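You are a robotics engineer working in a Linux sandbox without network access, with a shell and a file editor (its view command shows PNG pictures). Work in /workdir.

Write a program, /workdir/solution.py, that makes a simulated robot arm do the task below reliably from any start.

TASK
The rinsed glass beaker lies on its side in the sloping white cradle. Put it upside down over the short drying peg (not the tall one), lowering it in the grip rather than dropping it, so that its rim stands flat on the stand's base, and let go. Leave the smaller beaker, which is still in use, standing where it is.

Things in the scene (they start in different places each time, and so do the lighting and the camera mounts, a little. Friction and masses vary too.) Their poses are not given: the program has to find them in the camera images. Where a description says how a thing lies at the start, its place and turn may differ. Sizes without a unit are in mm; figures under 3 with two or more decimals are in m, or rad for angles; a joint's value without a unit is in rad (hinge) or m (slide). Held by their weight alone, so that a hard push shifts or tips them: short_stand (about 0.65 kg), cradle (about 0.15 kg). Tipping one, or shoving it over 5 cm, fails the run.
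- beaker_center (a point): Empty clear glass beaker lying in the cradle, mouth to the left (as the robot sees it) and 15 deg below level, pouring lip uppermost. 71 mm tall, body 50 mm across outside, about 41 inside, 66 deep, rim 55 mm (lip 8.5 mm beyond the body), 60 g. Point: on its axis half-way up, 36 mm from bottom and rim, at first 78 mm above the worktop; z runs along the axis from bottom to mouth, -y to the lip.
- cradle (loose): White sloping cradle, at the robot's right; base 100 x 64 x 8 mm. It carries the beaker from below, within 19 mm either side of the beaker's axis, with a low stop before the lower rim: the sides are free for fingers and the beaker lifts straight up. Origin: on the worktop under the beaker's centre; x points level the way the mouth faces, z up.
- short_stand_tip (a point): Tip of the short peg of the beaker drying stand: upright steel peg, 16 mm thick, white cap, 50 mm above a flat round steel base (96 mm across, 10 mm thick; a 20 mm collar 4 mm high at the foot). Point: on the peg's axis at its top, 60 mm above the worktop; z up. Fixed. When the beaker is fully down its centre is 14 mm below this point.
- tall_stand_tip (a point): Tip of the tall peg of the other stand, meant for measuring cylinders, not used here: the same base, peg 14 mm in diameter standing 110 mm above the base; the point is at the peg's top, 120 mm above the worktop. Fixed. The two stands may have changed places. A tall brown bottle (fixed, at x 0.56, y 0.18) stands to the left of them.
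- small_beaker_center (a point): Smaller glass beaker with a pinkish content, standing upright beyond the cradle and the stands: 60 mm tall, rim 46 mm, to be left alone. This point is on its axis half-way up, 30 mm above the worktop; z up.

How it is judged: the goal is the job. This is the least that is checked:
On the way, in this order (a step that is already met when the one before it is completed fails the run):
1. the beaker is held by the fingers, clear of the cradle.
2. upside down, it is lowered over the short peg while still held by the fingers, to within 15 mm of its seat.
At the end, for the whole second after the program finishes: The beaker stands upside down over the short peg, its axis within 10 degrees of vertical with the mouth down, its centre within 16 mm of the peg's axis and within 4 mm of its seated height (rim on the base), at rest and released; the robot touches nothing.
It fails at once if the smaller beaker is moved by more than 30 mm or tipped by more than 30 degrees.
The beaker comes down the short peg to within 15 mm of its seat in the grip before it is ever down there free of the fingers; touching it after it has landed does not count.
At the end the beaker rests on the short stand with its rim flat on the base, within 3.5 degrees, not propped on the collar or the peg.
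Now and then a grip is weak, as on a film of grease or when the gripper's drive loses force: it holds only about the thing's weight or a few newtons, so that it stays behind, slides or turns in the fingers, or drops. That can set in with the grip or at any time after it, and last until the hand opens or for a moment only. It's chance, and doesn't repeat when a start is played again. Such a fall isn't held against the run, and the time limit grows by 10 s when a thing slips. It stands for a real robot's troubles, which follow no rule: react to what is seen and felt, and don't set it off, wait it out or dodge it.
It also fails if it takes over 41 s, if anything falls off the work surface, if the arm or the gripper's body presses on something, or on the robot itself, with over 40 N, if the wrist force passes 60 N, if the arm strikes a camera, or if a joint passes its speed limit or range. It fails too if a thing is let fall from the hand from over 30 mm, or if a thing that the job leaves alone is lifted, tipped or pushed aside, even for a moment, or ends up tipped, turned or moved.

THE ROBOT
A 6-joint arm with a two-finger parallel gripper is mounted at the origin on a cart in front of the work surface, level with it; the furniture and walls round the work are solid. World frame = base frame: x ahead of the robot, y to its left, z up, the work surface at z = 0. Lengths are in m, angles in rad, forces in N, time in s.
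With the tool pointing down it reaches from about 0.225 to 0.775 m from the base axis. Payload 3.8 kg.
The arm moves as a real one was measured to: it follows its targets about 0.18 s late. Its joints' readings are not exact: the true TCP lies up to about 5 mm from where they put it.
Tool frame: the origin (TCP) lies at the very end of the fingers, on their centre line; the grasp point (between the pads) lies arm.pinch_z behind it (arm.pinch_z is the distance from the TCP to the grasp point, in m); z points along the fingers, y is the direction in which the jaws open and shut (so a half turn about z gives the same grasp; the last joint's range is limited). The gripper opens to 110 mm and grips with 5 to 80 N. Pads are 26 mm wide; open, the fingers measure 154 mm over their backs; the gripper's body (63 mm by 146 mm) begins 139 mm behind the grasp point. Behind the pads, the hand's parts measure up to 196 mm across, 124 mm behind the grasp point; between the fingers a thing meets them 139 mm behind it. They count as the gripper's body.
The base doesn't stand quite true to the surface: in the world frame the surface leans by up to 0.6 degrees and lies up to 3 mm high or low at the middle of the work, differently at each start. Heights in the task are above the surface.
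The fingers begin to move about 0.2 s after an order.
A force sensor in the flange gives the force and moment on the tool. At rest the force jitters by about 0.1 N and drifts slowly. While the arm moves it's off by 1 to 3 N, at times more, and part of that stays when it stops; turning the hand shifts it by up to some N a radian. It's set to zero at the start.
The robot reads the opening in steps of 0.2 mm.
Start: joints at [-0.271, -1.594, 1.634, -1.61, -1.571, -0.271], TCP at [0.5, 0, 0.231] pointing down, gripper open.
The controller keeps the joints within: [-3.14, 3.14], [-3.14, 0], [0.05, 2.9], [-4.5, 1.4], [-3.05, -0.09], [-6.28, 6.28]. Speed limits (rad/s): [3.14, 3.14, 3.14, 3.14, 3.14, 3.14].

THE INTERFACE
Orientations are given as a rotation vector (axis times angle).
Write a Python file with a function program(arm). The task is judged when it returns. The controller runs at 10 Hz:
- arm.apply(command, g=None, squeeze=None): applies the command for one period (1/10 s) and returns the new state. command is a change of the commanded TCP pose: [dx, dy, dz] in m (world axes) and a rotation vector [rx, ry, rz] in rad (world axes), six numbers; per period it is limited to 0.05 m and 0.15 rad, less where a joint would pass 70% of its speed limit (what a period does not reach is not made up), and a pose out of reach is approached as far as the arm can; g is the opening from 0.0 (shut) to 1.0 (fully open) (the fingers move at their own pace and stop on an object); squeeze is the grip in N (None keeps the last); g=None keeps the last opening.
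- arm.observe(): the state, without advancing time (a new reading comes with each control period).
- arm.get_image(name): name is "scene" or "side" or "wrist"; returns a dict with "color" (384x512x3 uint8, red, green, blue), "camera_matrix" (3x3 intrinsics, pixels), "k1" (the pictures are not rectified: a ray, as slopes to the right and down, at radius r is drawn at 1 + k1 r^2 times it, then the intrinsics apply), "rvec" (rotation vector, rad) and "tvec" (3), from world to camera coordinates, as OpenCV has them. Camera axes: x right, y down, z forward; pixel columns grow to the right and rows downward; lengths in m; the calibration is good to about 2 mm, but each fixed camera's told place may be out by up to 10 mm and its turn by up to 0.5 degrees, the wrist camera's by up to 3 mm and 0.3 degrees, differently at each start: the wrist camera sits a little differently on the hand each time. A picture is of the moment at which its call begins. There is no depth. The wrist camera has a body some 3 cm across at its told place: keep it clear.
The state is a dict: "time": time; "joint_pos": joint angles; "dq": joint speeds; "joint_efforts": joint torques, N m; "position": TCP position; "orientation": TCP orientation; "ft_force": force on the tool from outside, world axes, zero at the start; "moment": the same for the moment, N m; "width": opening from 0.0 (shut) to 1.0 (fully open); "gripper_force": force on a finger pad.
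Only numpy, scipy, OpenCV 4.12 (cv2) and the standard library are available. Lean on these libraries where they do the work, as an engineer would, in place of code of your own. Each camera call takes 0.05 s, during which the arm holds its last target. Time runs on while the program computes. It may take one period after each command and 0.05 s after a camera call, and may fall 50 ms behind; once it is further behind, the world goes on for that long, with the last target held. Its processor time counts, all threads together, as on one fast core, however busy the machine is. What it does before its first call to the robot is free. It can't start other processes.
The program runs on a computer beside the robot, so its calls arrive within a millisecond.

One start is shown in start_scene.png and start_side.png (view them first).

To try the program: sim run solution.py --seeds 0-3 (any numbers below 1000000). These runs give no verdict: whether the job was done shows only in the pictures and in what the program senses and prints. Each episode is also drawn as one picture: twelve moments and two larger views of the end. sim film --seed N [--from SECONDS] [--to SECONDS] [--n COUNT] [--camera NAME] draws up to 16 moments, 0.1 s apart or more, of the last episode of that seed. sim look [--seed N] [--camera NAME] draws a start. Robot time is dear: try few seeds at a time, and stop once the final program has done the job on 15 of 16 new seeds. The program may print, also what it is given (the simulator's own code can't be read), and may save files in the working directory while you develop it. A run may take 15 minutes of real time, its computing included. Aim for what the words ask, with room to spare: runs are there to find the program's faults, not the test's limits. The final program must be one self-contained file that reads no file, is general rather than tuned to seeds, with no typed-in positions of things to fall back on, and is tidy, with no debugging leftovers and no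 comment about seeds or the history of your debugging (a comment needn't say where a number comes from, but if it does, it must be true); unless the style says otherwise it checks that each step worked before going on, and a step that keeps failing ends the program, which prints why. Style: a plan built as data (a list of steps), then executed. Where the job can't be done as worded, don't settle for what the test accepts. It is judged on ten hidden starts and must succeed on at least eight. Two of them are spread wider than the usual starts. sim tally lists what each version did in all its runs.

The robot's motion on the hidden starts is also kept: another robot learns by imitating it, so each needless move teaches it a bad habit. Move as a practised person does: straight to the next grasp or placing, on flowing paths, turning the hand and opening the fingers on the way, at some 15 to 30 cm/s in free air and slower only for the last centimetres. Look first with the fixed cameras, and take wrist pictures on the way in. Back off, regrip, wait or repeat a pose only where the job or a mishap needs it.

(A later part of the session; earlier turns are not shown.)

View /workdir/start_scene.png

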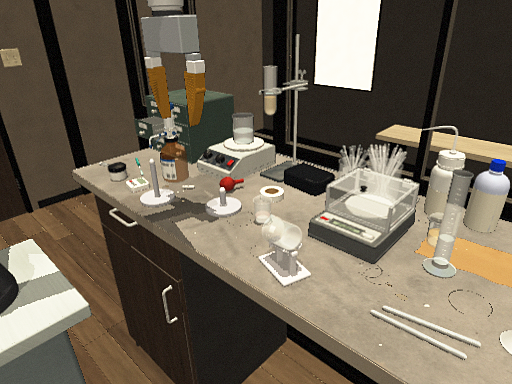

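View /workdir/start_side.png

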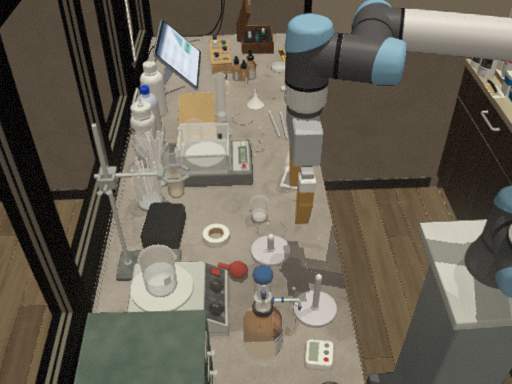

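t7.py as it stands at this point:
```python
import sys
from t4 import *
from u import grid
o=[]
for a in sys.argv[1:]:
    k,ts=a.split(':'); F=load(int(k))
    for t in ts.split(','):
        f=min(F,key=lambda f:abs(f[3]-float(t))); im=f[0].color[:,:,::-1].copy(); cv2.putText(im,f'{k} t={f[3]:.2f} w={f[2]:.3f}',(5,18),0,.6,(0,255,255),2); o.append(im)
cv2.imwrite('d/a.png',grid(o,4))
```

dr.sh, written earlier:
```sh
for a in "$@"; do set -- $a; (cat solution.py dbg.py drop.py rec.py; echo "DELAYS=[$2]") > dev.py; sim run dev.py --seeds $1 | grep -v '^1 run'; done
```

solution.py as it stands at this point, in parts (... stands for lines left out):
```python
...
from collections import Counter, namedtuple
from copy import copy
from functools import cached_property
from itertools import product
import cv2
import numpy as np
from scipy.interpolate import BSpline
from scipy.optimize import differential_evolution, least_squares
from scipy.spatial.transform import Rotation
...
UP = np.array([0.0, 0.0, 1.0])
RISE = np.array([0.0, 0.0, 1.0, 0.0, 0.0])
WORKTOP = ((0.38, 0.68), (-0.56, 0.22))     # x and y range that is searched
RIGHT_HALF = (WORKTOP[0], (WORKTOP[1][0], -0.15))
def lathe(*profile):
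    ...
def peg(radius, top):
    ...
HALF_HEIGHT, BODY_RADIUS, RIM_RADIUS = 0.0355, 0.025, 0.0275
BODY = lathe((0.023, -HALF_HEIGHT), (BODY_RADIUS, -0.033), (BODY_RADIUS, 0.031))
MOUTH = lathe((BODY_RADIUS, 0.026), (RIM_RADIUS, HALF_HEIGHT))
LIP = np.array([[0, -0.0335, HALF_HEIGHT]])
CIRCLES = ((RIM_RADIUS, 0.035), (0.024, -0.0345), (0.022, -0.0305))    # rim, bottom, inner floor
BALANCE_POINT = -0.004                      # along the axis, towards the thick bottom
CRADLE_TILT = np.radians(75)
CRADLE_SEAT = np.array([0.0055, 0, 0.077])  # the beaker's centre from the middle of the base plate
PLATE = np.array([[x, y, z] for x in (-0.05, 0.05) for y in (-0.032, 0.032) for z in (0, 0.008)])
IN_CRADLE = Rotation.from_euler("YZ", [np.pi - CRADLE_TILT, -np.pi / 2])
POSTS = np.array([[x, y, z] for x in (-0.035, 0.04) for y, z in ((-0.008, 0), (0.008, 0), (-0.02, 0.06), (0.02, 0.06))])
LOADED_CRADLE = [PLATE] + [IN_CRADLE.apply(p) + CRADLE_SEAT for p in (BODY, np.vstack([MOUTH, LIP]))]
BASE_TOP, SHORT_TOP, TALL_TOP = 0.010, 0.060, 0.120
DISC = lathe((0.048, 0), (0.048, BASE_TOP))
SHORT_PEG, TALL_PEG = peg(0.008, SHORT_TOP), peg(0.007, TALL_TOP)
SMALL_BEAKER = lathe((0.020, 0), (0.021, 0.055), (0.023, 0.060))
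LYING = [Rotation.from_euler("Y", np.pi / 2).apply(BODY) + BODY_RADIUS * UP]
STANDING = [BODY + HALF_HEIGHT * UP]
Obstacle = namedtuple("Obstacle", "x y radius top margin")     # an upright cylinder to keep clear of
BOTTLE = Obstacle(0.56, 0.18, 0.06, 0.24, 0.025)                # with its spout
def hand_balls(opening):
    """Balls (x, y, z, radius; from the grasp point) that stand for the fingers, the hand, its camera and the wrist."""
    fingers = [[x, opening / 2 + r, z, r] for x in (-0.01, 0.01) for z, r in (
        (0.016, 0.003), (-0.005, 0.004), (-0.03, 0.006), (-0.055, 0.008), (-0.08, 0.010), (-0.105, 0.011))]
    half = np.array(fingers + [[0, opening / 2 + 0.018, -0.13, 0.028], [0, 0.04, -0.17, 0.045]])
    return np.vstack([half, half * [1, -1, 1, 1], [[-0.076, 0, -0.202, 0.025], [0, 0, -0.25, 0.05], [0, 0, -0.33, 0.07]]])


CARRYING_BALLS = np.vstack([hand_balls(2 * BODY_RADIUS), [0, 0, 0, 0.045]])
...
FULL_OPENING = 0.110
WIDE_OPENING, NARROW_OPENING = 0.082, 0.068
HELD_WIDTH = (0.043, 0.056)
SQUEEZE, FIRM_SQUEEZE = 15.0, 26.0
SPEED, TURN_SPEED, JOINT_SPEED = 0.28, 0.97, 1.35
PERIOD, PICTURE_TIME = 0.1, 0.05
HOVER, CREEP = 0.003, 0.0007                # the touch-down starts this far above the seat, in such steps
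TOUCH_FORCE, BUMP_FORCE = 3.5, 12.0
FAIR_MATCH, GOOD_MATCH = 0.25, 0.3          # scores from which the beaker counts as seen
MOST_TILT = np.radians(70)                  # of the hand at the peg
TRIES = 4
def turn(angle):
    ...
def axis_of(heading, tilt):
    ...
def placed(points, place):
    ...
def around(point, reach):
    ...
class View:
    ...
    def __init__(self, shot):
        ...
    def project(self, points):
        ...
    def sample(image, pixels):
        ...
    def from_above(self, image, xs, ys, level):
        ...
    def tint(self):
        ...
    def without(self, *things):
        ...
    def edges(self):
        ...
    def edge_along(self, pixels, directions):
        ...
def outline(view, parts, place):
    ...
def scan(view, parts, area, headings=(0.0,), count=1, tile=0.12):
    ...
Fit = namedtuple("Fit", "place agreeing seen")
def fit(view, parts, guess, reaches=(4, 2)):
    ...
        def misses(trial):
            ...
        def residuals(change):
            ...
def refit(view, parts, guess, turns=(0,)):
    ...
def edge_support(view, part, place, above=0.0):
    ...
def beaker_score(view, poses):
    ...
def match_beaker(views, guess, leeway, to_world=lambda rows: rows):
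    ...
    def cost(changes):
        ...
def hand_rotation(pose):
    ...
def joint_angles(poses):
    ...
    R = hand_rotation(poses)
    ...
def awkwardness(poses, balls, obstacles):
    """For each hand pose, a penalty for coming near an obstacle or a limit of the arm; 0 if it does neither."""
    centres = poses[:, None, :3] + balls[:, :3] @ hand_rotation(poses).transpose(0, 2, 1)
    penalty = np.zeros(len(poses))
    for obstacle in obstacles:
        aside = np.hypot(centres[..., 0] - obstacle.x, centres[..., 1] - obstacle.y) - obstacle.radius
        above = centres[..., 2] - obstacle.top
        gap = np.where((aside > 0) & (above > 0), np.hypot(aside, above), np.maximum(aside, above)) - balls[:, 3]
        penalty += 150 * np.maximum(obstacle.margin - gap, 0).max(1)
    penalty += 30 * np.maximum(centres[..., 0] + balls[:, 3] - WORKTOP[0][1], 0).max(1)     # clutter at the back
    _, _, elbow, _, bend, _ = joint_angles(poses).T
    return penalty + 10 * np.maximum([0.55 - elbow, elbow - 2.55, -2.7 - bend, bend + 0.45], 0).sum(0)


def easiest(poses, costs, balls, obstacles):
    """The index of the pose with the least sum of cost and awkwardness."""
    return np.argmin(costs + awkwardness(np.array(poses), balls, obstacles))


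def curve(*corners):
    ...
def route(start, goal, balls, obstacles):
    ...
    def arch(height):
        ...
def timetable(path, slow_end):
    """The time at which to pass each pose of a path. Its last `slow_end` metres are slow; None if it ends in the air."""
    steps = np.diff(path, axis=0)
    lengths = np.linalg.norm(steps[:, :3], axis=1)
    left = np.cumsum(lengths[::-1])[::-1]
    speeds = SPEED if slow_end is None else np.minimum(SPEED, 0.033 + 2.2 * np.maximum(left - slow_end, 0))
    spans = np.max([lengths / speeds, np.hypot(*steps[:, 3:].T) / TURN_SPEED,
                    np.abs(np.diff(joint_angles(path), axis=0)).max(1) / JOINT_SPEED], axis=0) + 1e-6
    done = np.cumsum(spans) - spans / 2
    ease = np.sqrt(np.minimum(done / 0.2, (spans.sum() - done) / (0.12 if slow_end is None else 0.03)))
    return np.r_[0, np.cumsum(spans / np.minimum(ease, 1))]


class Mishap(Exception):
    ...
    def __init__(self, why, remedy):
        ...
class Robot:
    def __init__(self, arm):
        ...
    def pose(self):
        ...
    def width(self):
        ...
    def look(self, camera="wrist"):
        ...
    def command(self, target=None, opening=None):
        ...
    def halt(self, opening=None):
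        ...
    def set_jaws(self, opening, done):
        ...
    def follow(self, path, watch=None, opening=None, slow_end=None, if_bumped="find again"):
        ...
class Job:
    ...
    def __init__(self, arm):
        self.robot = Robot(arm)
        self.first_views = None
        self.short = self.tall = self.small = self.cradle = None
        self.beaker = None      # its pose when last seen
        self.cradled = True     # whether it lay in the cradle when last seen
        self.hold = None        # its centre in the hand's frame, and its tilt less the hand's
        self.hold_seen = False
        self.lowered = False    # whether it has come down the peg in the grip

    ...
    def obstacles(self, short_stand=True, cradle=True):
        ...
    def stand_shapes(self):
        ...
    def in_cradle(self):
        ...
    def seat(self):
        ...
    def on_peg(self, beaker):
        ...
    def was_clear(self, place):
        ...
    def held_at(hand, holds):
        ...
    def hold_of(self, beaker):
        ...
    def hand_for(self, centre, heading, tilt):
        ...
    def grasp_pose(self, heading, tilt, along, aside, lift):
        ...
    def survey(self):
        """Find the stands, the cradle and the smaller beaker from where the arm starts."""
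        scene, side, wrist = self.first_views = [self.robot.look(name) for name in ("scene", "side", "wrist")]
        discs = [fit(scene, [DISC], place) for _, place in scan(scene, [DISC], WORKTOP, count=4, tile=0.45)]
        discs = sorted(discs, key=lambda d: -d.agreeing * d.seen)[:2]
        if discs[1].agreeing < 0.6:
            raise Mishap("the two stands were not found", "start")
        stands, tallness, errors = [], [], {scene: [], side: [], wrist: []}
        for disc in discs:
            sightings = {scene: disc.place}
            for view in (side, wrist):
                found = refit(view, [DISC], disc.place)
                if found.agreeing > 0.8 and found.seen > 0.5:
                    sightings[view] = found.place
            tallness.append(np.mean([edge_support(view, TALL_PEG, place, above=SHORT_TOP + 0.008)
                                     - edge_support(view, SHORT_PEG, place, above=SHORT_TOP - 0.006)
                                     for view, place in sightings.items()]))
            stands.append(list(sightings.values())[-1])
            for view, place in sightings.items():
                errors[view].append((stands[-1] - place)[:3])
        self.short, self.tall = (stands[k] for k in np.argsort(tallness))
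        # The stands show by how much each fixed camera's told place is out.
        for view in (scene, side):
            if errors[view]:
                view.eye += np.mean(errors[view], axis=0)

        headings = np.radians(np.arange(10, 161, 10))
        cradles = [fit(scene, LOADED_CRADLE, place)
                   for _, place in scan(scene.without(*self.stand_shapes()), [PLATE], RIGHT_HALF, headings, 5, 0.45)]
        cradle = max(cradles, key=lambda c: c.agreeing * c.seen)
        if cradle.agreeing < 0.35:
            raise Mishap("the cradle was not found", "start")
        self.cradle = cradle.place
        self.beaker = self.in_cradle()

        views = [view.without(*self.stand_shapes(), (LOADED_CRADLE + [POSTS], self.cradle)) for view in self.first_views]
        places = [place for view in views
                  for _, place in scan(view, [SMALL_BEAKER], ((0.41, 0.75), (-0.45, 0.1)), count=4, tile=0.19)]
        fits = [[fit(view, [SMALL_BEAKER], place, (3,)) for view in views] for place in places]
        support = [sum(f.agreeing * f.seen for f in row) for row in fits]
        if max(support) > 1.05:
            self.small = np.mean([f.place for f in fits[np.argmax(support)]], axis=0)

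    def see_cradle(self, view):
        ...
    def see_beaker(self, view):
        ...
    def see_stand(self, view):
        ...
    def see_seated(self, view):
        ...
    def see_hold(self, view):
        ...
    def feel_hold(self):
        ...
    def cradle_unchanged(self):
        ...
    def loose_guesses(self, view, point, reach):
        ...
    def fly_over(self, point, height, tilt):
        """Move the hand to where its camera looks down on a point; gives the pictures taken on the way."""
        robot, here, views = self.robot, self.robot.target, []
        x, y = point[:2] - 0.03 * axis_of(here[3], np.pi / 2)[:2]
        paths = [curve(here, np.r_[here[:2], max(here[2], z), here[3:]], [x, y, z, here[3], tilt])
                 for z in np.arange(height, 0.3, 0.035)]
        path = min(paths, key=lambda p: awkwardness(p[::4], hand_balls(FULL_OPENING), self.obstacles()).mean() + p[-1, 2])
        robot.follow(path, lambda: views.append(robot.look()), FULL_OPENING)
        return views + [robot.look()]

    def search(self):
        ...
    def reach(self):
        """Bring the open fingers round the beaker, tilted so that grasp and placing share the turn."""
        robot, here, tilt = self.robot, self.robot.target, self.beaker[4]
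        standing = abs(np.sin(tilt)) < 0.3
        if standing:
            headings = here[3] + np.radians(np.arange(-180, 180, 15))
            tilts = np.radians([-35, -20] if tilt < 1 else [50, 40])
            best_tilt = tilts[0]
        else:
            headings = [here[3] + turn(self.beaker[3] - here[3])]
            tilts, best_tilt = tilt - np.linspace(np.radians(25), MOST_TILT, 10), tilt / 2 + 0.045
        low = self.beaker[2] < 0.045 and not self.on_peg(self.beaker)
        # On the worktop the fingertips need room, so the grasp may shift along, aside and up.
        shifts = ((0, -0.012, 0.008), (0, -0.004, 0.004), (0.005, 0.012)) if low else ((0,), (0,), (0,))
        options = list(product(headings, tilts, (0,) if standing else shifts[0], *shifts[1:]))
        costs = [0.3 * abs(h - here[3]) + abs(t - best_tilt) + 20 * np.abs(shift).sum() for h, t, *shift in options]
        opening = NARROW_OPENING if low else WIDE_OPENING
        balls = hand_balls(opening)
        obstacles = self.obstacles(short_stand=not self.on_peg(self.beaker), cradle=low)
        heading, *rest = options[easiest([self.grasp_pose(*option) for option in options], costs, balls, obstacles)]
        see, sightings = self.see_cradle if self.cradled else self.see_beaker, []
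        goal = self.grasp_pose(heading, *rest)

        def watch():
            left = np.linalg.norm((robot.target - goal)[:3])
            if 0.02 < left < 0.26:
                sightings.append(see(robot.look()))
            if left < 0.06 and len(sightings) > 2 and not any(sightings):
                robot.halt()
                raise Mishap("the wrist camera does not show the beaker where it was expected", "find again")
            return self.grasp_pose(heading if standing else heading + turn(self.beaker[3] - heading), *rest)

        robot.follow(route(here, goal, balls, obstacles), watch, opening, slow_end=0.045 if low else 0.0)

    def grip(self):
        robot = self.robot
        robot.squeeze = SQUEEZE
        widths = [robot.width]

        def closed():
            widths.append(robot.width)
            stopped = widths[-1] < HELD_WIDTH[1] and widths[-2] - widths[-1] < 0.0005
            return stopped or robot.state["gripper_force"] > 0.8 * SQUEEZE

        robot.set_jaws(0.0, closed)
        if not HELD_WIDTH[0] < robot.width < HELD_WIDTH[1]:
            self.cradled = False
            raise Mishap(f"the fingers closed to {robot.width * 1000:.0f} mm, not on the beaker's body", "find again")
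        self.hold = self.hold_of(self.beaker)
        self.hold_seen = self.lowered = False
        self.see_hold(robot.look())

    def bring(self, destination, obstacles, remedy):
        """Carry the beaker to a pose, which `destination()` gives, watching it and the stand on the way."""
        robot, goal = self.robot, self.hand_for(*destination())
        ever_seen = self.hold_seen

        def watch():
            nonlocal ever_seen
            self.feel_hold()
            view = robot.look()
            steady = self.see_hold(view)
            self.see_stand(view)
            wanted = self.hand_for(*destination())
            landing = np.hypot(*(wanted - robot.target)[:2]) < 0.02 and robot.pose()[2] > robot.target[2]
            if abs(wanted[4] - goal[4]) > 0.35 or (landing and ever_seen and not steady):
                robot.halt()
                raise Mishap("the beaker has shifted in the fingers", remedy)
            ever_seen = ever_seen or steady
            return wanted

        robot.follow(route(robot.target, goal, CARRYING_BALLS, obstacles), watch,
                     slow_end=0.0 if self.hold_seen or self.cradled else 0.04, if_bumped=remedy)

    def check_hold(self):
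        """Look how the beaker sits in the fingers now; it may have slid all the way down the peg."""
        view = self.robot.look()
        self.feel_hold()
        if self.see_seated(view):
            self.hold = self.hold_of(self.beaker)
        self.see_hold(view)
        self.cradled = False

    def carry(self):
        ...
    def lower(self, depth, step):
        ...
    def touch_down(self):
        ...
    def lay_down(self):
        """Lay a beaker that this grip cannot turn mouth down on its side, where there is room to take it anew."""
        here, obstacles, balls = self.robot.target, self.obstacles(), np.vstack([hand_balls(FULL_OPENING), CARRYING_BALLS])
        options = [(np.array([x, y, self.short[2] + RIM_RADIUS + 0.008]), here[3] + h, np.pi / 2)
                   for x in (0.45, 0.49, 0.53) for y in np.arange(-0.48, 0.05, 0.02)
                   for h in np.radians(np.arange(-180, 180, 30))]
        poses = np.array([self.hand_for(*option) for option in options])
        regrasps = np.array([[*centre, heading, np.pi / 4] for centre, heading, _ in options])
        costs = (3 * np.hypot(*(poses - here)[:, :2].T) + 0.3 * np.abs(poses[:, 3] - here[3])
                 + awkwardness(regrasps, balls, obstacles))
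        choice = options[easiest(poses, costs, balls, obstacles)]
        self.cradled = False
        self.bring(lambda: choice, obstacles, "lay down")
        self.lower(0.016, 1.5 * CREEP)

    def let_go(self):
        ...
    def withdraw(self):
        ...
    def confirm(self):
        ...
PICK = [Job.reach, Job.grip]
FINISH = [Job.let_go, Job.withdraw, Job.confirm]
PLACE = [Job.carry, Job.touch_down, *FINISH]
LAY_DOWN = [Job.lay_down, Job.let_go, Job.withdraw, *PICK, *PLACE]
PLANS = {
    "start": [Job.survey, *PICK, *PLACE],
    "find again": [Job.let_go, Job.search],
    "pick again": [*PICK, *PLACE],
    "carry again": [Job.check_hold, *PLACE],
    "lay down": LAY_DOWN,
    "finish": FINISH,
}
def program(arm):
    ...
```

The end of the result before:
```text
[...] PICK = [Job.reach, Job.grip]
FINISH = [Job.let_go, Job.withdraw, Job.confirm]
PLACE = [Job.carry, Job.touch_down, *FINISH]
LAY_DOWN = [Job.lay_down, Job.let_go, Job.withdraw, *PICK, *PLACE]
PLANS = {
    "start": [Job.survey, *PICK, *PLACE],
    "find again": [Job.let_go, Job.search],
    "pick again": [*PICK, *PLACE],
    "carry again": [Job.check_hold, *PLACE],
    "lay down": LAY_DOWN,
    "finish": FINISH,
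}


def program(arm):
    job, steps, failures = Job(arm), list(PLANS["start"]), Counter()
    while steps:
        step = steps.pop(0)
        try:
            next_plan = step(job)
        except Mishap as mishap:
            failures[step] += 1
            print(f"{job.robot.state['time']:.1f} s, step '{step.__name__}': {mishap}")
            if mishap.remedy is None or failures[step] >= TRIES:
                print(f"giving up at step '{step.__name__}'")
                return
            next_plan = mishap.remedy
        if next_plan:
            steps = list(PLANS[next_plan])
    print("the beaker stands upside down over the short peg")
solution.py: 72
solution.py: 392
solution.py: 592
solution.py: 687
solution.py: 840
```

```bash
cd /workdir; python3 - <<'E'
s=open('solution.py').read()
def rep(a,b):
    global s
    assert s.count(a)==1,a
    s=s.replace(a,b)
rep('''    return np.vstack([half, half * [1, -1, 1, 1], [[-0.076, 0, -0.202, 0.025], [0, 0, -0.25, 0.05], [0, 0, -0.33, 0.07]]])
''','''    camera_and_wrist = [[-0.076, 0, -0.202, 0.025], [0, 0, -0.25, 0.05], [0, 0, -0.33, 0.07]]
    return np.vstack([half, half * [1, -1, 1, 1], camera_and_wrist])
''')
rep('''"""The time at which to pass each pose of a path. Its last `slow_end` metres are slow; None if it ends in the air."""''','''"""When to pass each pose of a path. Its last `slow_end` metres are slow; None if it ends in free air."""''')
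rep('''        views = [view.without(*self.stand_shapes(), (LOADED_CRADLE + [POSTS], self.cradle)) for view in self.first_views]
''','''        known = *self.stand_shapes(), (LOADED_CRADLE + [POSTS], self.cradle)
        views = [view.without(*known) for view in self.first_views]
''')
rep('''        path = min(paths, key=lambda p: awkwardness(p[::4], hand_balls(FULL_OPENING), self.obstacles()).mean() + p[-1, 2])
''','''        balls, obstacles = hand_balls(FULL_OPENING), self.obstacles()
        path = min(paths, key=lambda p: awkwardness(p[::4], balls, obstacles).mean() + p[-1, 2])
''')
rep('''        here, obstacles, balls = self.robot.target, self.obstacles(), np.vstack([hand_balls(FULL_OPENING), CARRYING_BALLS])
''','''        here, obstacles = self.robot.target, self.obstacles()
        balls = np.vstack([hand_balls(FULL_OPENING), CARRYING_BALLS])
''')
rep("for x in (0.45, 0.49, 0.53) for y in np.arange(-0.48, 0.05, 0.02)","for x in WORKTOP[0][0] + np.array([0.07, 0.11, 0.15]) for y in WORKTOP[1][0] + np.arange(0.08, 0.6, 0.02)")
rep("        self.hold_seen = False\n","        self.hold_seen = False  # whether the last picture showed it in the fingers\n        self.hold_in_doubt = False\n")
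rep("self.hold_seen = self.lowered = False","self.hold_seen = self.hold_in_doubt = self.lowered = False")
rep("slow_end=0.0 if self.hold_seen or self.cradled else 0.04","slow_end=0.04 if self.hold_in_doubt else 0.0")
rep('''        self.see_hold(view)
        self.cradled = False
''','''        self.see_hold(view)
        self.hold_in_doubt = not self.hold_seen
''')
open('solution.py','w').write(s)
E
cat > t16.py <<'E'
from solution import *
import solution as S
np.set_printoptions(precision=3,suppress=True,linewidth=200)
rng=np.random.default_rng(0)
class R:
    def __init__(s): s.target=np.array([.5,0,.25,0,0]); s.paths=[]
    def follow(s,path,*a,**k): s.paths.append((path,timetable(path,0.)[-1])); s.target=path[-1]
def gap(path,balls,o):
    c=path[:,None,:3]+balls[:,:3]@hand_rotation(path).transpose(0,2,1)
    a=np.hypot(c[...,0]-o.x,c[...,1]-o.y)-o.radius; b=c[...,2]-o.top
    return (np.where((a>0)&(b>0),np.hypot(a,b),np.maximum(a,b))-balls[:,3]).min()
res=[]
while len(res)<500:
    cr=np.array([rng.uniform(.43,.54),rng.uniform(-.5,-.22),0,np.radians(rng.uniform(25,115))])
    sh,ta=(np.array([rng.uniform(.43,.61),rng.uniform(-.32,.14),0,0]) for _ in 'ab'); sm=np.array([rng.uniform(.44,.7),rng.uniform(-.32,-.12),0,0])
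    d=lambda a,b:np.hypot(*(np.array(a[:2])-b[:2]))
    if min(d(cr,sh),d(cr,ta),d(sh,ta))<.12 or min(d(sm,x) for x in (cr,sh,ta))<.09 or min(d((.575,.18),x) for x in (sh,ta))<.12: continue
    j=Job.__new__(Job); j.robot=R(); j.cradle,j.short,j.tall,j.small=cr,sh,ta,sm; j.cradled=True; j.beaker=j.in_cradle(); j.hold_seen=True; j.hold_in_doubt=False
    j.reach(); g=j.robot.target; j.hold=np.r_[hand_rotation(g).T@(j.beaker[:3]-g[:3]),CRADLE_TILT-g[4]]; j.carry()
    (p1,t1),(p2,t2)=j.robot.paths; e=p2[-1]; p3=curve(e,e+np.r_[-0.03*axis_of(*e[3:]),0,0]+.05*RISE)
    O=j.obstacles(); 
    G=[min(gap(p1,hand_balls(.082),o),gap(p2,CARRYING_BALLS,o),gap(p3,hand_balls(.068),o)) for o in (O[0],O[1],O[3])]
    far=p2[np.hypot(*(p2[:,:2]-e[:2]).T)>.004]
    q=joint_angles(np.vstack([p1,p2,p3]))
    res.append(np.r_[G,min(gap(far,CARRYING_BALLS,O[4]),gap(p1,hand_balls(.082),O[4])),q[:,2].min(),q[:,2].max(),q[:,3].min(),q[:,3].max(),q[:,4].min(),q[:,4].max(),q[:,5].min(),t1,t2,np.degrees([g[4],e[3]-g[3]]),p2[:,2].max(),cr[[0,1,3]],sh[:2],ta[:2]])
res=np.array(res); N='bottle tall small shortpeg elbmin elbmax j4min j4max j5min j5max j6min t1 t2 tilt turn zmax'.split()
for i,n in enumerate(N): print(n,np.percentile(res[:,i],[0,1,5,50,95,99,100]))
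for i in (0,1,3,4): print(N[i]); print(res[np.argsort(res[:,i])[:4]][:,[i,13,14,15,16,17,18,19,20,21,22]])
print(res[np.argsort(-res[:,5])[:4]][:,[5,13,14,15,16,17,18,19,20,21,22]])
E
python3 t16.py
```

```text
bottle [0.002 0.006 0.018 0.039 0.081 0.081 0.081]
tall [0.024 0.024 0.027 0.042 0.115 0.131 0.146]
small [0.016 0.017 0.024 0.069 0.156 0.177 0.202]
shortpeg [0.035 0.035 0.035 0.041 0.061 0.066 0.074]
elbmin [0.171 0.209 0.326 1.133 1.615 1.635 1.635]
elbmax [1.681 1.713 1.757 2.161 2.511 2.564 2.628]
j4min [-3.727 -3.46  -3.152 -2.643 -1.951 -1.83  -1.767]
j4max [-1.611 -1.611 -1.611 -1.164 -0.747 -0.653 -0.617]
j5min [-2.423 -2.31  -2.182 -2.088 -1.573 -1.571 -1.571]
j5max [-1.439 -1.425 -1.376 -1.085 -0.886 -0.874 -0.698]
j6min [-5.546 -4.694 -4.116 -2.602 -1.853 -1.714 -1.505]
t1 [2.083 2.16  2.357 2.783 3.343 3.439 3.458]
t2 [2.464 2.465 2.468 2.739 3.907 4.222 4.648]
tilt [25. 25. 35. 40. 40. 40. 40.]
turn [-180.  -140.1 -100.    30.   130.   150.1  160. ]
zmax [0.167 0.167 0.167 0.167 0.207 0.207 0.227]
bottle
[[   0.002   25.     120.       0.207    0.524   -0.496    1.947    0.471    0.12     0.492   -0.312]
 [   0.003   40.     130.       0.167    0.44    -0.287    1.603    0.462    0.134    0.576   -0.266]
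 [   0.005   40.     140.       0.167    0.511   -0.34     1.416    0.473    0.113    0.564   -0.176]
 [   0.005   40.    -180.       0.187    0.507   -0.337    0.816    0.465    0.123    0.442   -0.126]]
tall
[[  0.024  40.     70.      0.187   0.483  -0.419   1.26    0.48    0.037   0.503  -0.192]
 [  0.024  30.      0.      0.187   0.509  -0.469   1.994   0.434   0.136   0.483  -0.108]
 [  0.024  40.    130.      0.187   0.442  -0.381   0.939   0.569   0.036   0.524  -0.196]
 [  0.024  40.    120.      0.187   0.5    -0.405   0.996   0.547   0.023   0.506  -0.158]]
shortpeg
[[ 0.035 40.    70.     0.167  0.489 -0.471  1.012  0.443  0.056  0.606 -0.007]
 [ 0.035 30.    20.     0.167  0.537 -0.497  1.478  0.436 -0.074  0.466  0.113]
 [ 0.035 40.    10.     0.167  0.52  -0.451  0.706  0.488 -0.082  0.577 -0.17 ]
 [ 0.035 40.    50.     0.167  0.528 -0.436  1.415  0.445  0.063  0.572 -0.21 ]]
elbmin
[[ 0.171 25.    10.     0.187  0.536 -0.487  1.951  0.447  0.032  0.453 -0.174]
 [ 0.176 35.     0.     0.167  0.524 -0.449  1.805  0.498 -0.287  0.588  0.033]
 [ 0.198 30.     0.     0.167  0.531 -0.453  1.978  0.443 -0.06   0.539 -0.157]
 [ 0.2   30.     0.     0.167  0.496 -0.487  1.962  0.609 -0.255  0.439 -0.127]]
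[[  2.628  25.     20.      0.227   0.54   -0.483   1.91    0.436  -0.039   0.45    0.125]
 [  2.606  25.    120.      0.207   0.524  -0.496   1.947   0.471   0.12    0.492  -0.312]
 [  2.599  25.     50.      0.207   0.527  -0.492   1.811   0.512   0.022   0.525  -0.278]
 [  2.588  40.    140.      0.207   0.442  -0.24    1.377   0.458   0.136   0.476  -0.112]]
```

```bash
cd /workdir; python3 - <<'E'
s=open('solution.py').read()
def rep(a,b):
    global s
    assert s.count(a)==1,a
    s=s.replace(a,b)
rep('''    """The index of the pose with the least sum of cost and awkwardness."""
    return np.argmin(costs + awkwardness(np.array(poses), balls, obstacles))
''','''    """The index of the pose with the least sum of cost and awkwardness, there and on the way down to it."""
    return np.argmin(costs + sum(awkwardness(np.array(poses) + z * RISE, balls, obstacles) for z in (0, 0.09)))
''')
rep('''    _, _, elbow, _, bend, _ = joint_angles(poses).T
    return penalty + 10 * np.maximum([0.55 - elbow, elbow - 2.55, -2.7 - bend, bend + 0.45], 0).sum(0)
''','''    pan, _, elbow, _, bend, _ = joint_angles(poses).T
    beyond = [0.55 - elbow, elbow - 2.55, -2.7 - bend, bend + 0.45, np.abs(poses[:, 3] - pan) - 5.5]
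    return penalty + 10 * np.maximum(beyond, 0).sum(0)
''')
rep("headings = [here[3] + turn(self.beaker[3] - here[3])]","headings = turn(self.beaker[3]) + 2 * np.pi * np.array([-1, 0, 1])")
open('solution.py','w').write(s)
E
python3 t16.py | head -21; bash dr.sh "24 0.45" "25 0.8" "26 1.2" | cut -c1-260
```

```text
bottle [0.002 0.006 0.018 0.04  0.081 0.081 0.081]
tall [0.023 0.024 0.027 0.042 0.115 0.125 0.146]
small [0.016 0.017 0.024 0.069 0.156 0.177 0.202]
shortpeg [0.035 0.035 0.035 0.041 0.061 0.066 0.113]
elbmin [0.582 0.589 0.612 1.133 1.62  1.635 1.635]
elbmax [1.695 1.719 1.771 2.172 2.53  2.573 2.664]
j4min [-3.923 -3.599 -3.311 -2.666 -1.968 -1.83  -1.767]
j4max [-1.611 -1.611 -1.611 -1.179 -0.885 -0.831 -0.785]
j5min [-2.61  -2.435 -2.258 -2.089 -1.572 -1.571 -1.571]
j5max [-1.488 -1.46  -1.392 -1.078 -0.878 -0.711 -0.525]
j6min [-5.628 -5.067 -4.337 -2.6   -1.854 -1.714 -1.505]
t1 [2.083 2.16  2.357 2.783 3.214 3.269 3.313]
t2 [2.464 2.465 2.468 2.759 3.969 4.227 4.648]
tilt [15. 20. 25. 40. 40. 40. 40.]
turn [-180.  -140.1 -100.    30.   130.   160.   170. ]
zmax [0.167 0.167 0.167 0.167 0.207 0.207 0.287]
bottle
[[   0.002   15.     120.       0.287    0.524   -0.496    1.947    0.471    0.12     0.492   -0.312]
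 [   0.003   40.     130.       0.167    0.44    -0.287    1.603    0.462    0.134    0.576   -0.266]
 [   0.005   40.     140.       0.167    0.511   -0.34     1.416    0.473    0.113    0.564   -0.176]
 [   0.005   40.    -180.       0.187    0.507   -0.337    0.816    0.465    0.123    0.442   -0.126]]
seed 24: ran (9.41 s, 0.26 s of it while the program computed)
  peaks (forces smoothed over 0.04 s; joint_speed as a share of its limit): {'wrist_N': 11.04, 'joint_speed': 0.46}
  printed:
    4.2 s: the beaker moved in the fingers
    the beaker stands upside down over the short peg
    0.10 survey 0.427 (([ 0.4618, -0.1833, -0.0012]), ([ 0.5101, -0.0366]), ([ 0.4828, -0.405 , -0.0014,  1.5712]), ([ 0.5928, -0.2281, -0.0002, -0.0417]))
    3.46 reach 0.354 (([ 0.473 , -0.4073,  0.078 ,  1.5652,  0.6981]), [])
    6.56 carry 1.133 [ 0.4568 -0.1868  0.0492  1.3906 -0.6161]
    7.16 lower 0.015 (np.True_, ([ 0.0002, -0.0003,  0.0013]), ([-0. ,  0.3,  0.8,  3.9,  9.5, 11.8]))
    8.06 see_seated 0.028 (True, 0.56, ([-0.0006, -0.0017,  0.0013, -0.2469, -0.0161]))
    log 24
seed 24 drawn, picture: /workdir/pics/film_34_24.png
seed 25: stopped at 23.60 s: the program stopped with an error, or used up its computing time (23.6 s, 1.55 s of it while the program computed)
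  peaks (forces smoothed over 0.04 s; joint_speed as a share of its limit): {'wrist_N': 39.17, 'joint_speed': 0.49}
  printed:
    Traceback (most recent call last):
      File "/workdir/dev.py", line 973, in program
        k=len(_gl.glob('/workdir/d/run*.pkl')); _pk.dump(r.log,open(f'/workdir/d/run{k}.pkl','wb')); print('log',k)
                                                ~~~~~~~~^^^^^^^^^^^^^^^^^^^^^^^^^^^^^^^^^^^^^^^^^^^
    OSError: [Errno 27] File too large
    5.4 s, step 'carry': the beaker slipped out of the fingers
    12.5 s, step 'reach': the hand met something
    the beaker stands upside down over the short peg
    0.10 survey 0.405 (([ 0.4709, -0.199 ,  0.0003]), ([ 0.5467, -0.0826]), ([ 0.5221, -0.3259, -0.0004,  1.4818]), ([ 0.5966, -0.1826, -0.    , -0.0014]))
    3.33 reach 0.397 (([ 0.5178, -0.3325,  0.0799,  1.5058,  0.6981]), [])
    5.67 cradle_unchanged 0.011 False
    5.67 see_seated 0.044 (False, 0.15, ([ 0.011 , -0.0118, -0.0012, -1.1179,  0.0471]))
    5.67 loose_guesses 0.152 [([ 0.446 , -0.301 ,  0.028 ,  1.0472,  1.5708]), ([ 0.449 , -0.295 ,  0.0375,  0.    ,  0.    ])]
    6.64 loose_guesses 0.028 [([ 0.467 , -0.304 ,  0.028 ,  1.309 ,  1.5708]), ([ 0.47  , -0.298 ,  0.0375,  0.    ,  0.    ])]
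    6.64 search 0.984 ('pick again', ([ 0.4673, -0.3076,  0.0254,  4.4527,  1.6298]), [(0.28, ([ 0.4676, -0.3104,  0.0269,  1.2752,  1.449 ])), (0.3, ([ 0.4673, -0.3076,  0.0254,  4.4527,  1.6298])), (0.17, ([ 0.4751, -0.3048,  0.0275,  0.    ,  0.    ])), (0.
    12.60 see_seated 0.028 (False, 0.06, ([ 0.0106, -0.0111,  0.0025,  0.2493,  0.0095]))
    12.60 loose_guesses 0.112 [([ 0.467 , -0.3127,  0.028 ,  1.309 ,  1.5708]), ([ 0.47  , -0.3067,  0.0375,  0.    ,  0.    ])]
    14.48 loose_guesses 0.056 [([ 0.473 , -0.3067,  0.028 ,  1.309 ,  1.5708]), ([ 0.473 , -0.3037,  0.0375,  0.    ,  0.    ])]
    14.48 search 0.947 ('pick again', ([ 0.4728, -0.3079,  0.0263,  4.4474,  1.6277]), [(0.26, ([ 0.4723, -0.3101,  0.0274,  1.2776,  1.5912])), (0.36, ([ 0.4728, -0.3079,  0.0263,  4.4474,  1.6277])), (0.24, ([ 0.4754, -0.2991,  0.0352,  0.    ,  0.    ])), (
    18.65 reach 0.997 (([ 0.4702, -0.2908,  0.037 , -1.8415,  0.8423]), [0.47, 0.44, 0.42, 0.42, 0.46, 0.44, 0.4, 0.48, 0.44, 0.42, 0.39, 0.39, 0.4, 0.39, 0.39, 0.4, 0.4, 0.41, 0.39])
    21.95 carry 1.425 [ 0.4669 -0.2113  0.0656 -1.8415 -0.7577]
    22.65 lower 0.017 (np.True_, ([0.0001, 0.0001, 0.0001]), ([ 0.1,  0.2, -0.2,  0.2,  5. , 10.1]))
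    23.55 see_seated 0.052 (True, 0.48, ([ 0.002 ,  0.0043, -0.0028, -2.6576,  0.0518]))
seed 25 drawn, picture: /workdir/pics/film_35_25.png
seed 26: ran (19.2 s, 0.8 s of it while the program computed)
  peaks (forces smoothed over 0.04 s; joint_speed as a share of its limit): {'wrist_N': 6.79, 'joint_speed': 0.47}
  printed:
    5.4 s, step 'carry': the beaker has shifted in the fingers
    5.6 s, step 'check_hold': the beaker slipped out of the fingers
    the beaker stands upside down over the short peg
    0.10 survey 0.386 (([ 0.4862, -0.0814, -0.    ]), ([ 0.5237, -0.2289]), ([ 0.4529, -0.3711, -0.0013,  1.0343]), ([ 0.6195, -0.2189, -0.0003,  0.0364]))
    3.07 reach 0.343 (([ 0.4489, -0.3798,  0.0769,  1.0499,  0.6981]), [])
    5.92 cradle_unchanged 0.010 False
    5.92 see_seated 0.044 (False, 0.06, ([ 0.0088,  0.0072, -0.0036, -2.9389,  0.0586]))
    5.92 loose_guesses 0.180 [([ 0.617 , -0.1302,  0.028 ,  1.0472,  1.5708]), ([ 0.623 , -0.1242,  0.0375,  0.    ,  0.    ])]
    7.36 loose_guesses 0.036 [([ 0.569 , -0.1062,  0.028 ,  1.309 ,  1.5708]), ([ 0.575 , -0.1002,  0.0375,  0.    ,  0.    ])]
    7.36 search 1.008 ('pick again', ([ 0.577 , -0.1112,  0.0263,  4.329 ,  1.6163]), [(0.22, ([ 0.5759, -0.1139,  0.0347,  1.2137,  1.6907])), (0.26, ([ 0.577 , -0.1112,  0.0263,  4.329 ,  1.6163])), (0.12, ([ 0.5825, -0.0926,  0.0311,  0.    ,  0.    ])), (0
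    12.99 reach 1.492 (([ 0.5819, -0.1123,  0.026 , -1.9059,  0.3946]), [0.39, 0.39, 0.36, 0.36, 0.38, 0.33, 0.31, 0.35, 0.33, 0.38, 0.41, 0.45, 0.4, 0.41, 0.41, 0.38, 0.39, 0.42, 0.41, 0.4, 0.39, 0.39, 0.38, 0.39, 0.39, 0.39, 0.39, 0.4, 0.39, 0.39])
    16.29 carry 1.335 [ 0.4869 -0.0835  0.0424 -2.255  -1.2541]
    16.89 lower 0.015 (np.True_, ([ 0.0001, -0.    ,  0.0008]), ([-0.6, -0.3,  0.7,  2.3,  3.5,  7.1]))
    17.79 see_seated 0.056 (True, 0.36, ([ 0.0091,  0.0106,  0.0028,  2.1323, -0.0002]))
    log 26
seed 26 drawn, picture: /workdir/pics/film_36_26.png
```

View /workdir/pics/film_36_26.png

```bash
cd /workdir; rm d/run25.pkl; cp d/run24.pkl d/run25.pkl; grep -E 'see_hold|see_stand' d/run26.txt | sed 's/array//g' | tail -38; python3 t7.py 26:14.5,15.5,16.2,17.8
```

View /workdir/d/a.png

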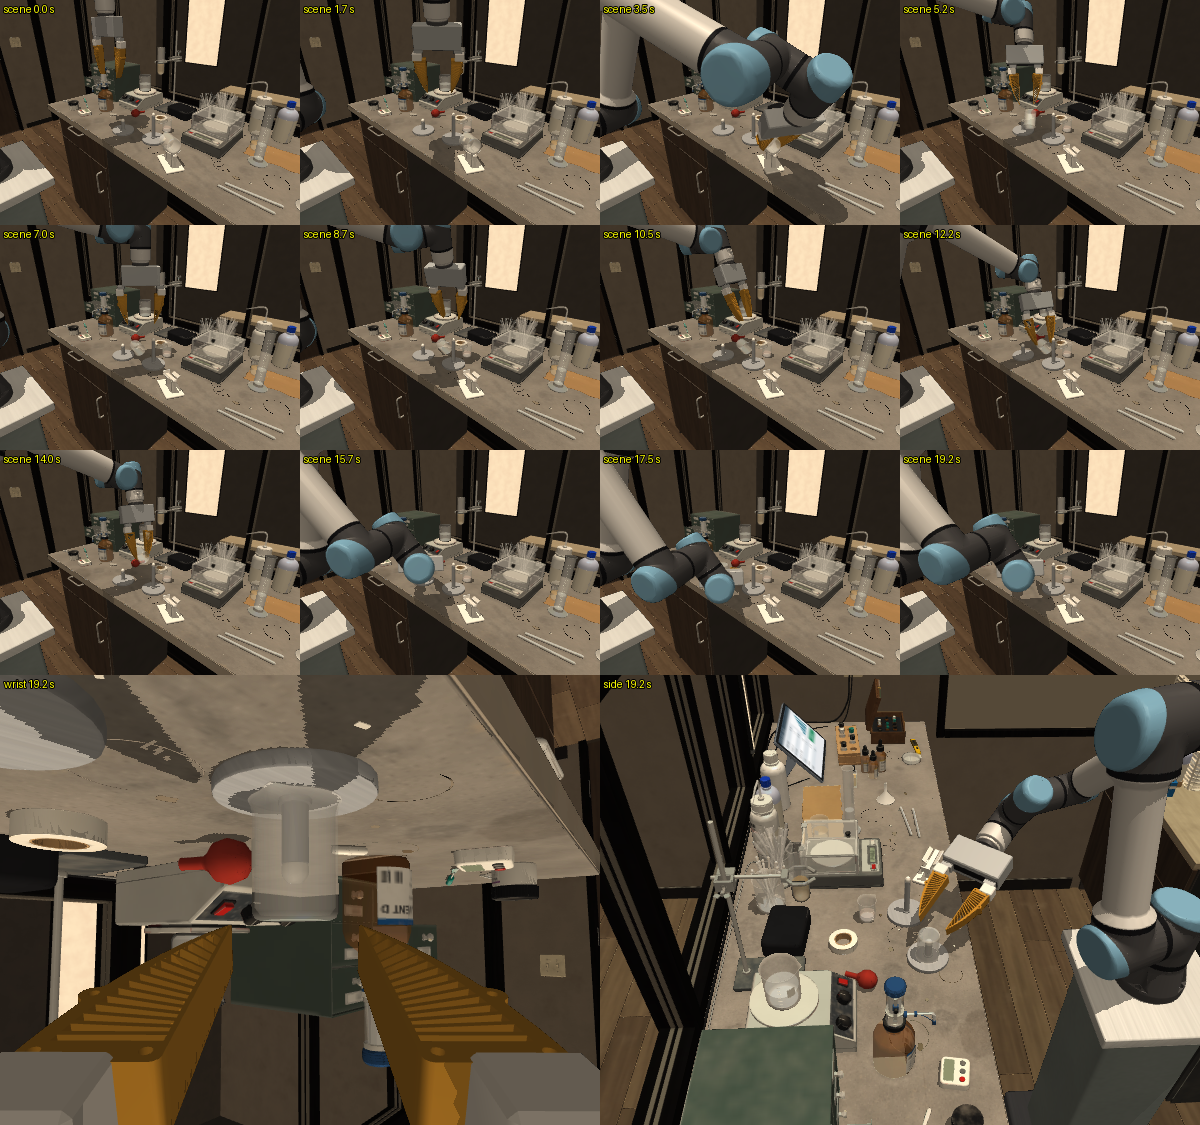

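```text
13.44 see_hold 0.048 (([0.0065, 0.0009, 0.0046, 1.2103]), 0.37, 0.0472, 15.0, ([-0.6, -0.5, -1. ]))
13.44 see_stand 0.028 [ 0.4876 -0.0823 -0.0025]
13.59 see_hold 0.046 (([0.0065, 0.0009, 0.0046, 1.2103]), 0.37, 0.0472, 15.0, ([-0.5, -0.2, -2.7]))
13.59 see_stand 0.024 [ 0.4885 -0.0816 -0.0027]
13.74 see_hold 0.040 (([0.0065, 0.0009, 0.0046, 1.2103]), 0.38, 0.0472, 15.0, ([ 0.1,  0. , -4.6]))
13.74 see_stand 0.026 [ 0.4889 -0.0811 -0.0022]
13.89 see_hold 0.050 (([0.0065, 0.0009, 0.0046, 1.2103]), 0.38, 0.0472, 15.0, ([ 1.5,  0.5, -3. ]))
13.89 see_stand 0.028 [ 0.4892 -0.0806 -0.0011]
14.04 see_hold 0.032 (([0.0065, 0.0009, 0.0046, 1.2103]), 0.38, 0.0472, 15.0, ([ 0.3,  1.1, -0.8]))
14.04 see_stand 0.016 [ 0.4896 -0.0801 -0.0002]
14.19 see_hold 0.043 (([0.0065, 0.0009, 0.0046, 1.2103]), 0.37, 0.0472, 15.0, ([ 0.6,  0.9, -0.4]))
14.19 see_stand 0.012 [ 0.49   -0.0799  0.0004]
14.34 see_hold 0.043 (([0.0065, 0.001 , 0.0025, 1.2456]), 0.37, 0.0472, 15.0, ([ 1.2,  0.6, -1.1]))
14.34 see_stand 0.016 [ 0.4903 -0.0799  0.001 ]
14.49 see_hold 0.036 (([0.0065, 0.001 , 0.0025, 1.2456]), 0.37, 0.0472, 15.0, ([-0.1,  0.5, -0.3]))
14.49 see_stand 0.020 [ 0.4905 -0.0801  0.0012]
14.64 see_hold 0.031 (([0.0065, 0.001 , 0.0025, 1.2456]), 0.39, 0.0472, 15.0, ([ 0.5,  0.4, -0.1]))
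14.64 see_stand 0.008 [ 0.4905 -0.0802  0.0011]
14.79 see_hold 0.036 (([0.0065, 0.001 , 0.0025, 1.2456]), 0.4, 0.0472, 15.0, ([ 0.9,  0.5, -0.1]))
14.79 see_stand 0.012 [ 0.4905 -0.0801  0.0008]
14.94 see_hold 0.048 (([0.0065, 0.001 , 0.0025, 1.2456]), 0.4, 0.0472, 15.0, ([ 0.9, -0.8,  0.2]))
14.94 see_stand 0.016 [ 0.4904 -0.0803  0.0006]
15.09 see_hold 0.035 (([0.0065, 0.001 , 0.0025, 1.2456]), 0.44, 0.0472, 15.0, ([1.4, 0.5, 0. ]))
15.09 see_stand 0.012 [ 0.4902 -0.0808  0.0005]
15.24 see_hold 0.048 (([0.0065, 0.001 , 0.0025, 1.2456]), 0.46, 0.0472, 15.0, ([1.3, 1.3, 0.5]))
15.24 see_stand 0.020 [ 0.4898 -0.0813  0.0002]
15.39 see_hold 0.052 (([0.0065, 0.001 , 0.0025, 1.2456]), 0.42, 0.0472, 15.0, ([1.6, 1. , 3.2]))
15.39 see_stand 0.028 [ 0.4898 -0.0813  0.0002]
15.54 see_hold 0.044 (([0.0065, 0.001 , 0.0025, 1.2456]), 0.44, 0.0472, 15.0, ([-0.4,  0.4,  0.8]))
15.54 see_stand 0.024 [ 0.4894 -0.0821 -0.0006]
15.69 see_hold 0.056 (([0.0057, 0.0009, 0.001 , 1.2541]), 0.45, 0.0472, 15.0, ([0.2, 1.3, 0.8]))
15.69 see_stand 0.028 [ 0.4894 -0.0821 -0.0006]
15.84 see_hold 0.064 (([0.0057, 0.0009, 0.001 , 1.2541]), 0.41, 0.0472, 15.0, ([0.3, 1.3, 0.1]))
15.84 see_stand 0.024 [ 0.4893 -0.0822 -0.0011]
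15.99 see_hold 0.035 (([0.0057, 0.0009, 0.001 , 1.2541]), 0.44, 0.0472, 15.0, ([ 0.8,  2.2, -0.1]))
15.99 see_stand 0.008 [ 0.4893 -0.0821 -0.0011]
16.14 see_hold 0.032 (([0.0057, 0.0009, 0.001 , 1.2541]), 0.41, 0.0472, 15.0, ([ 0.6,  1.2, -0.3]))
16.14 see_stand 0.008 [ 0.4893 -0.082  -0.001 ]
```

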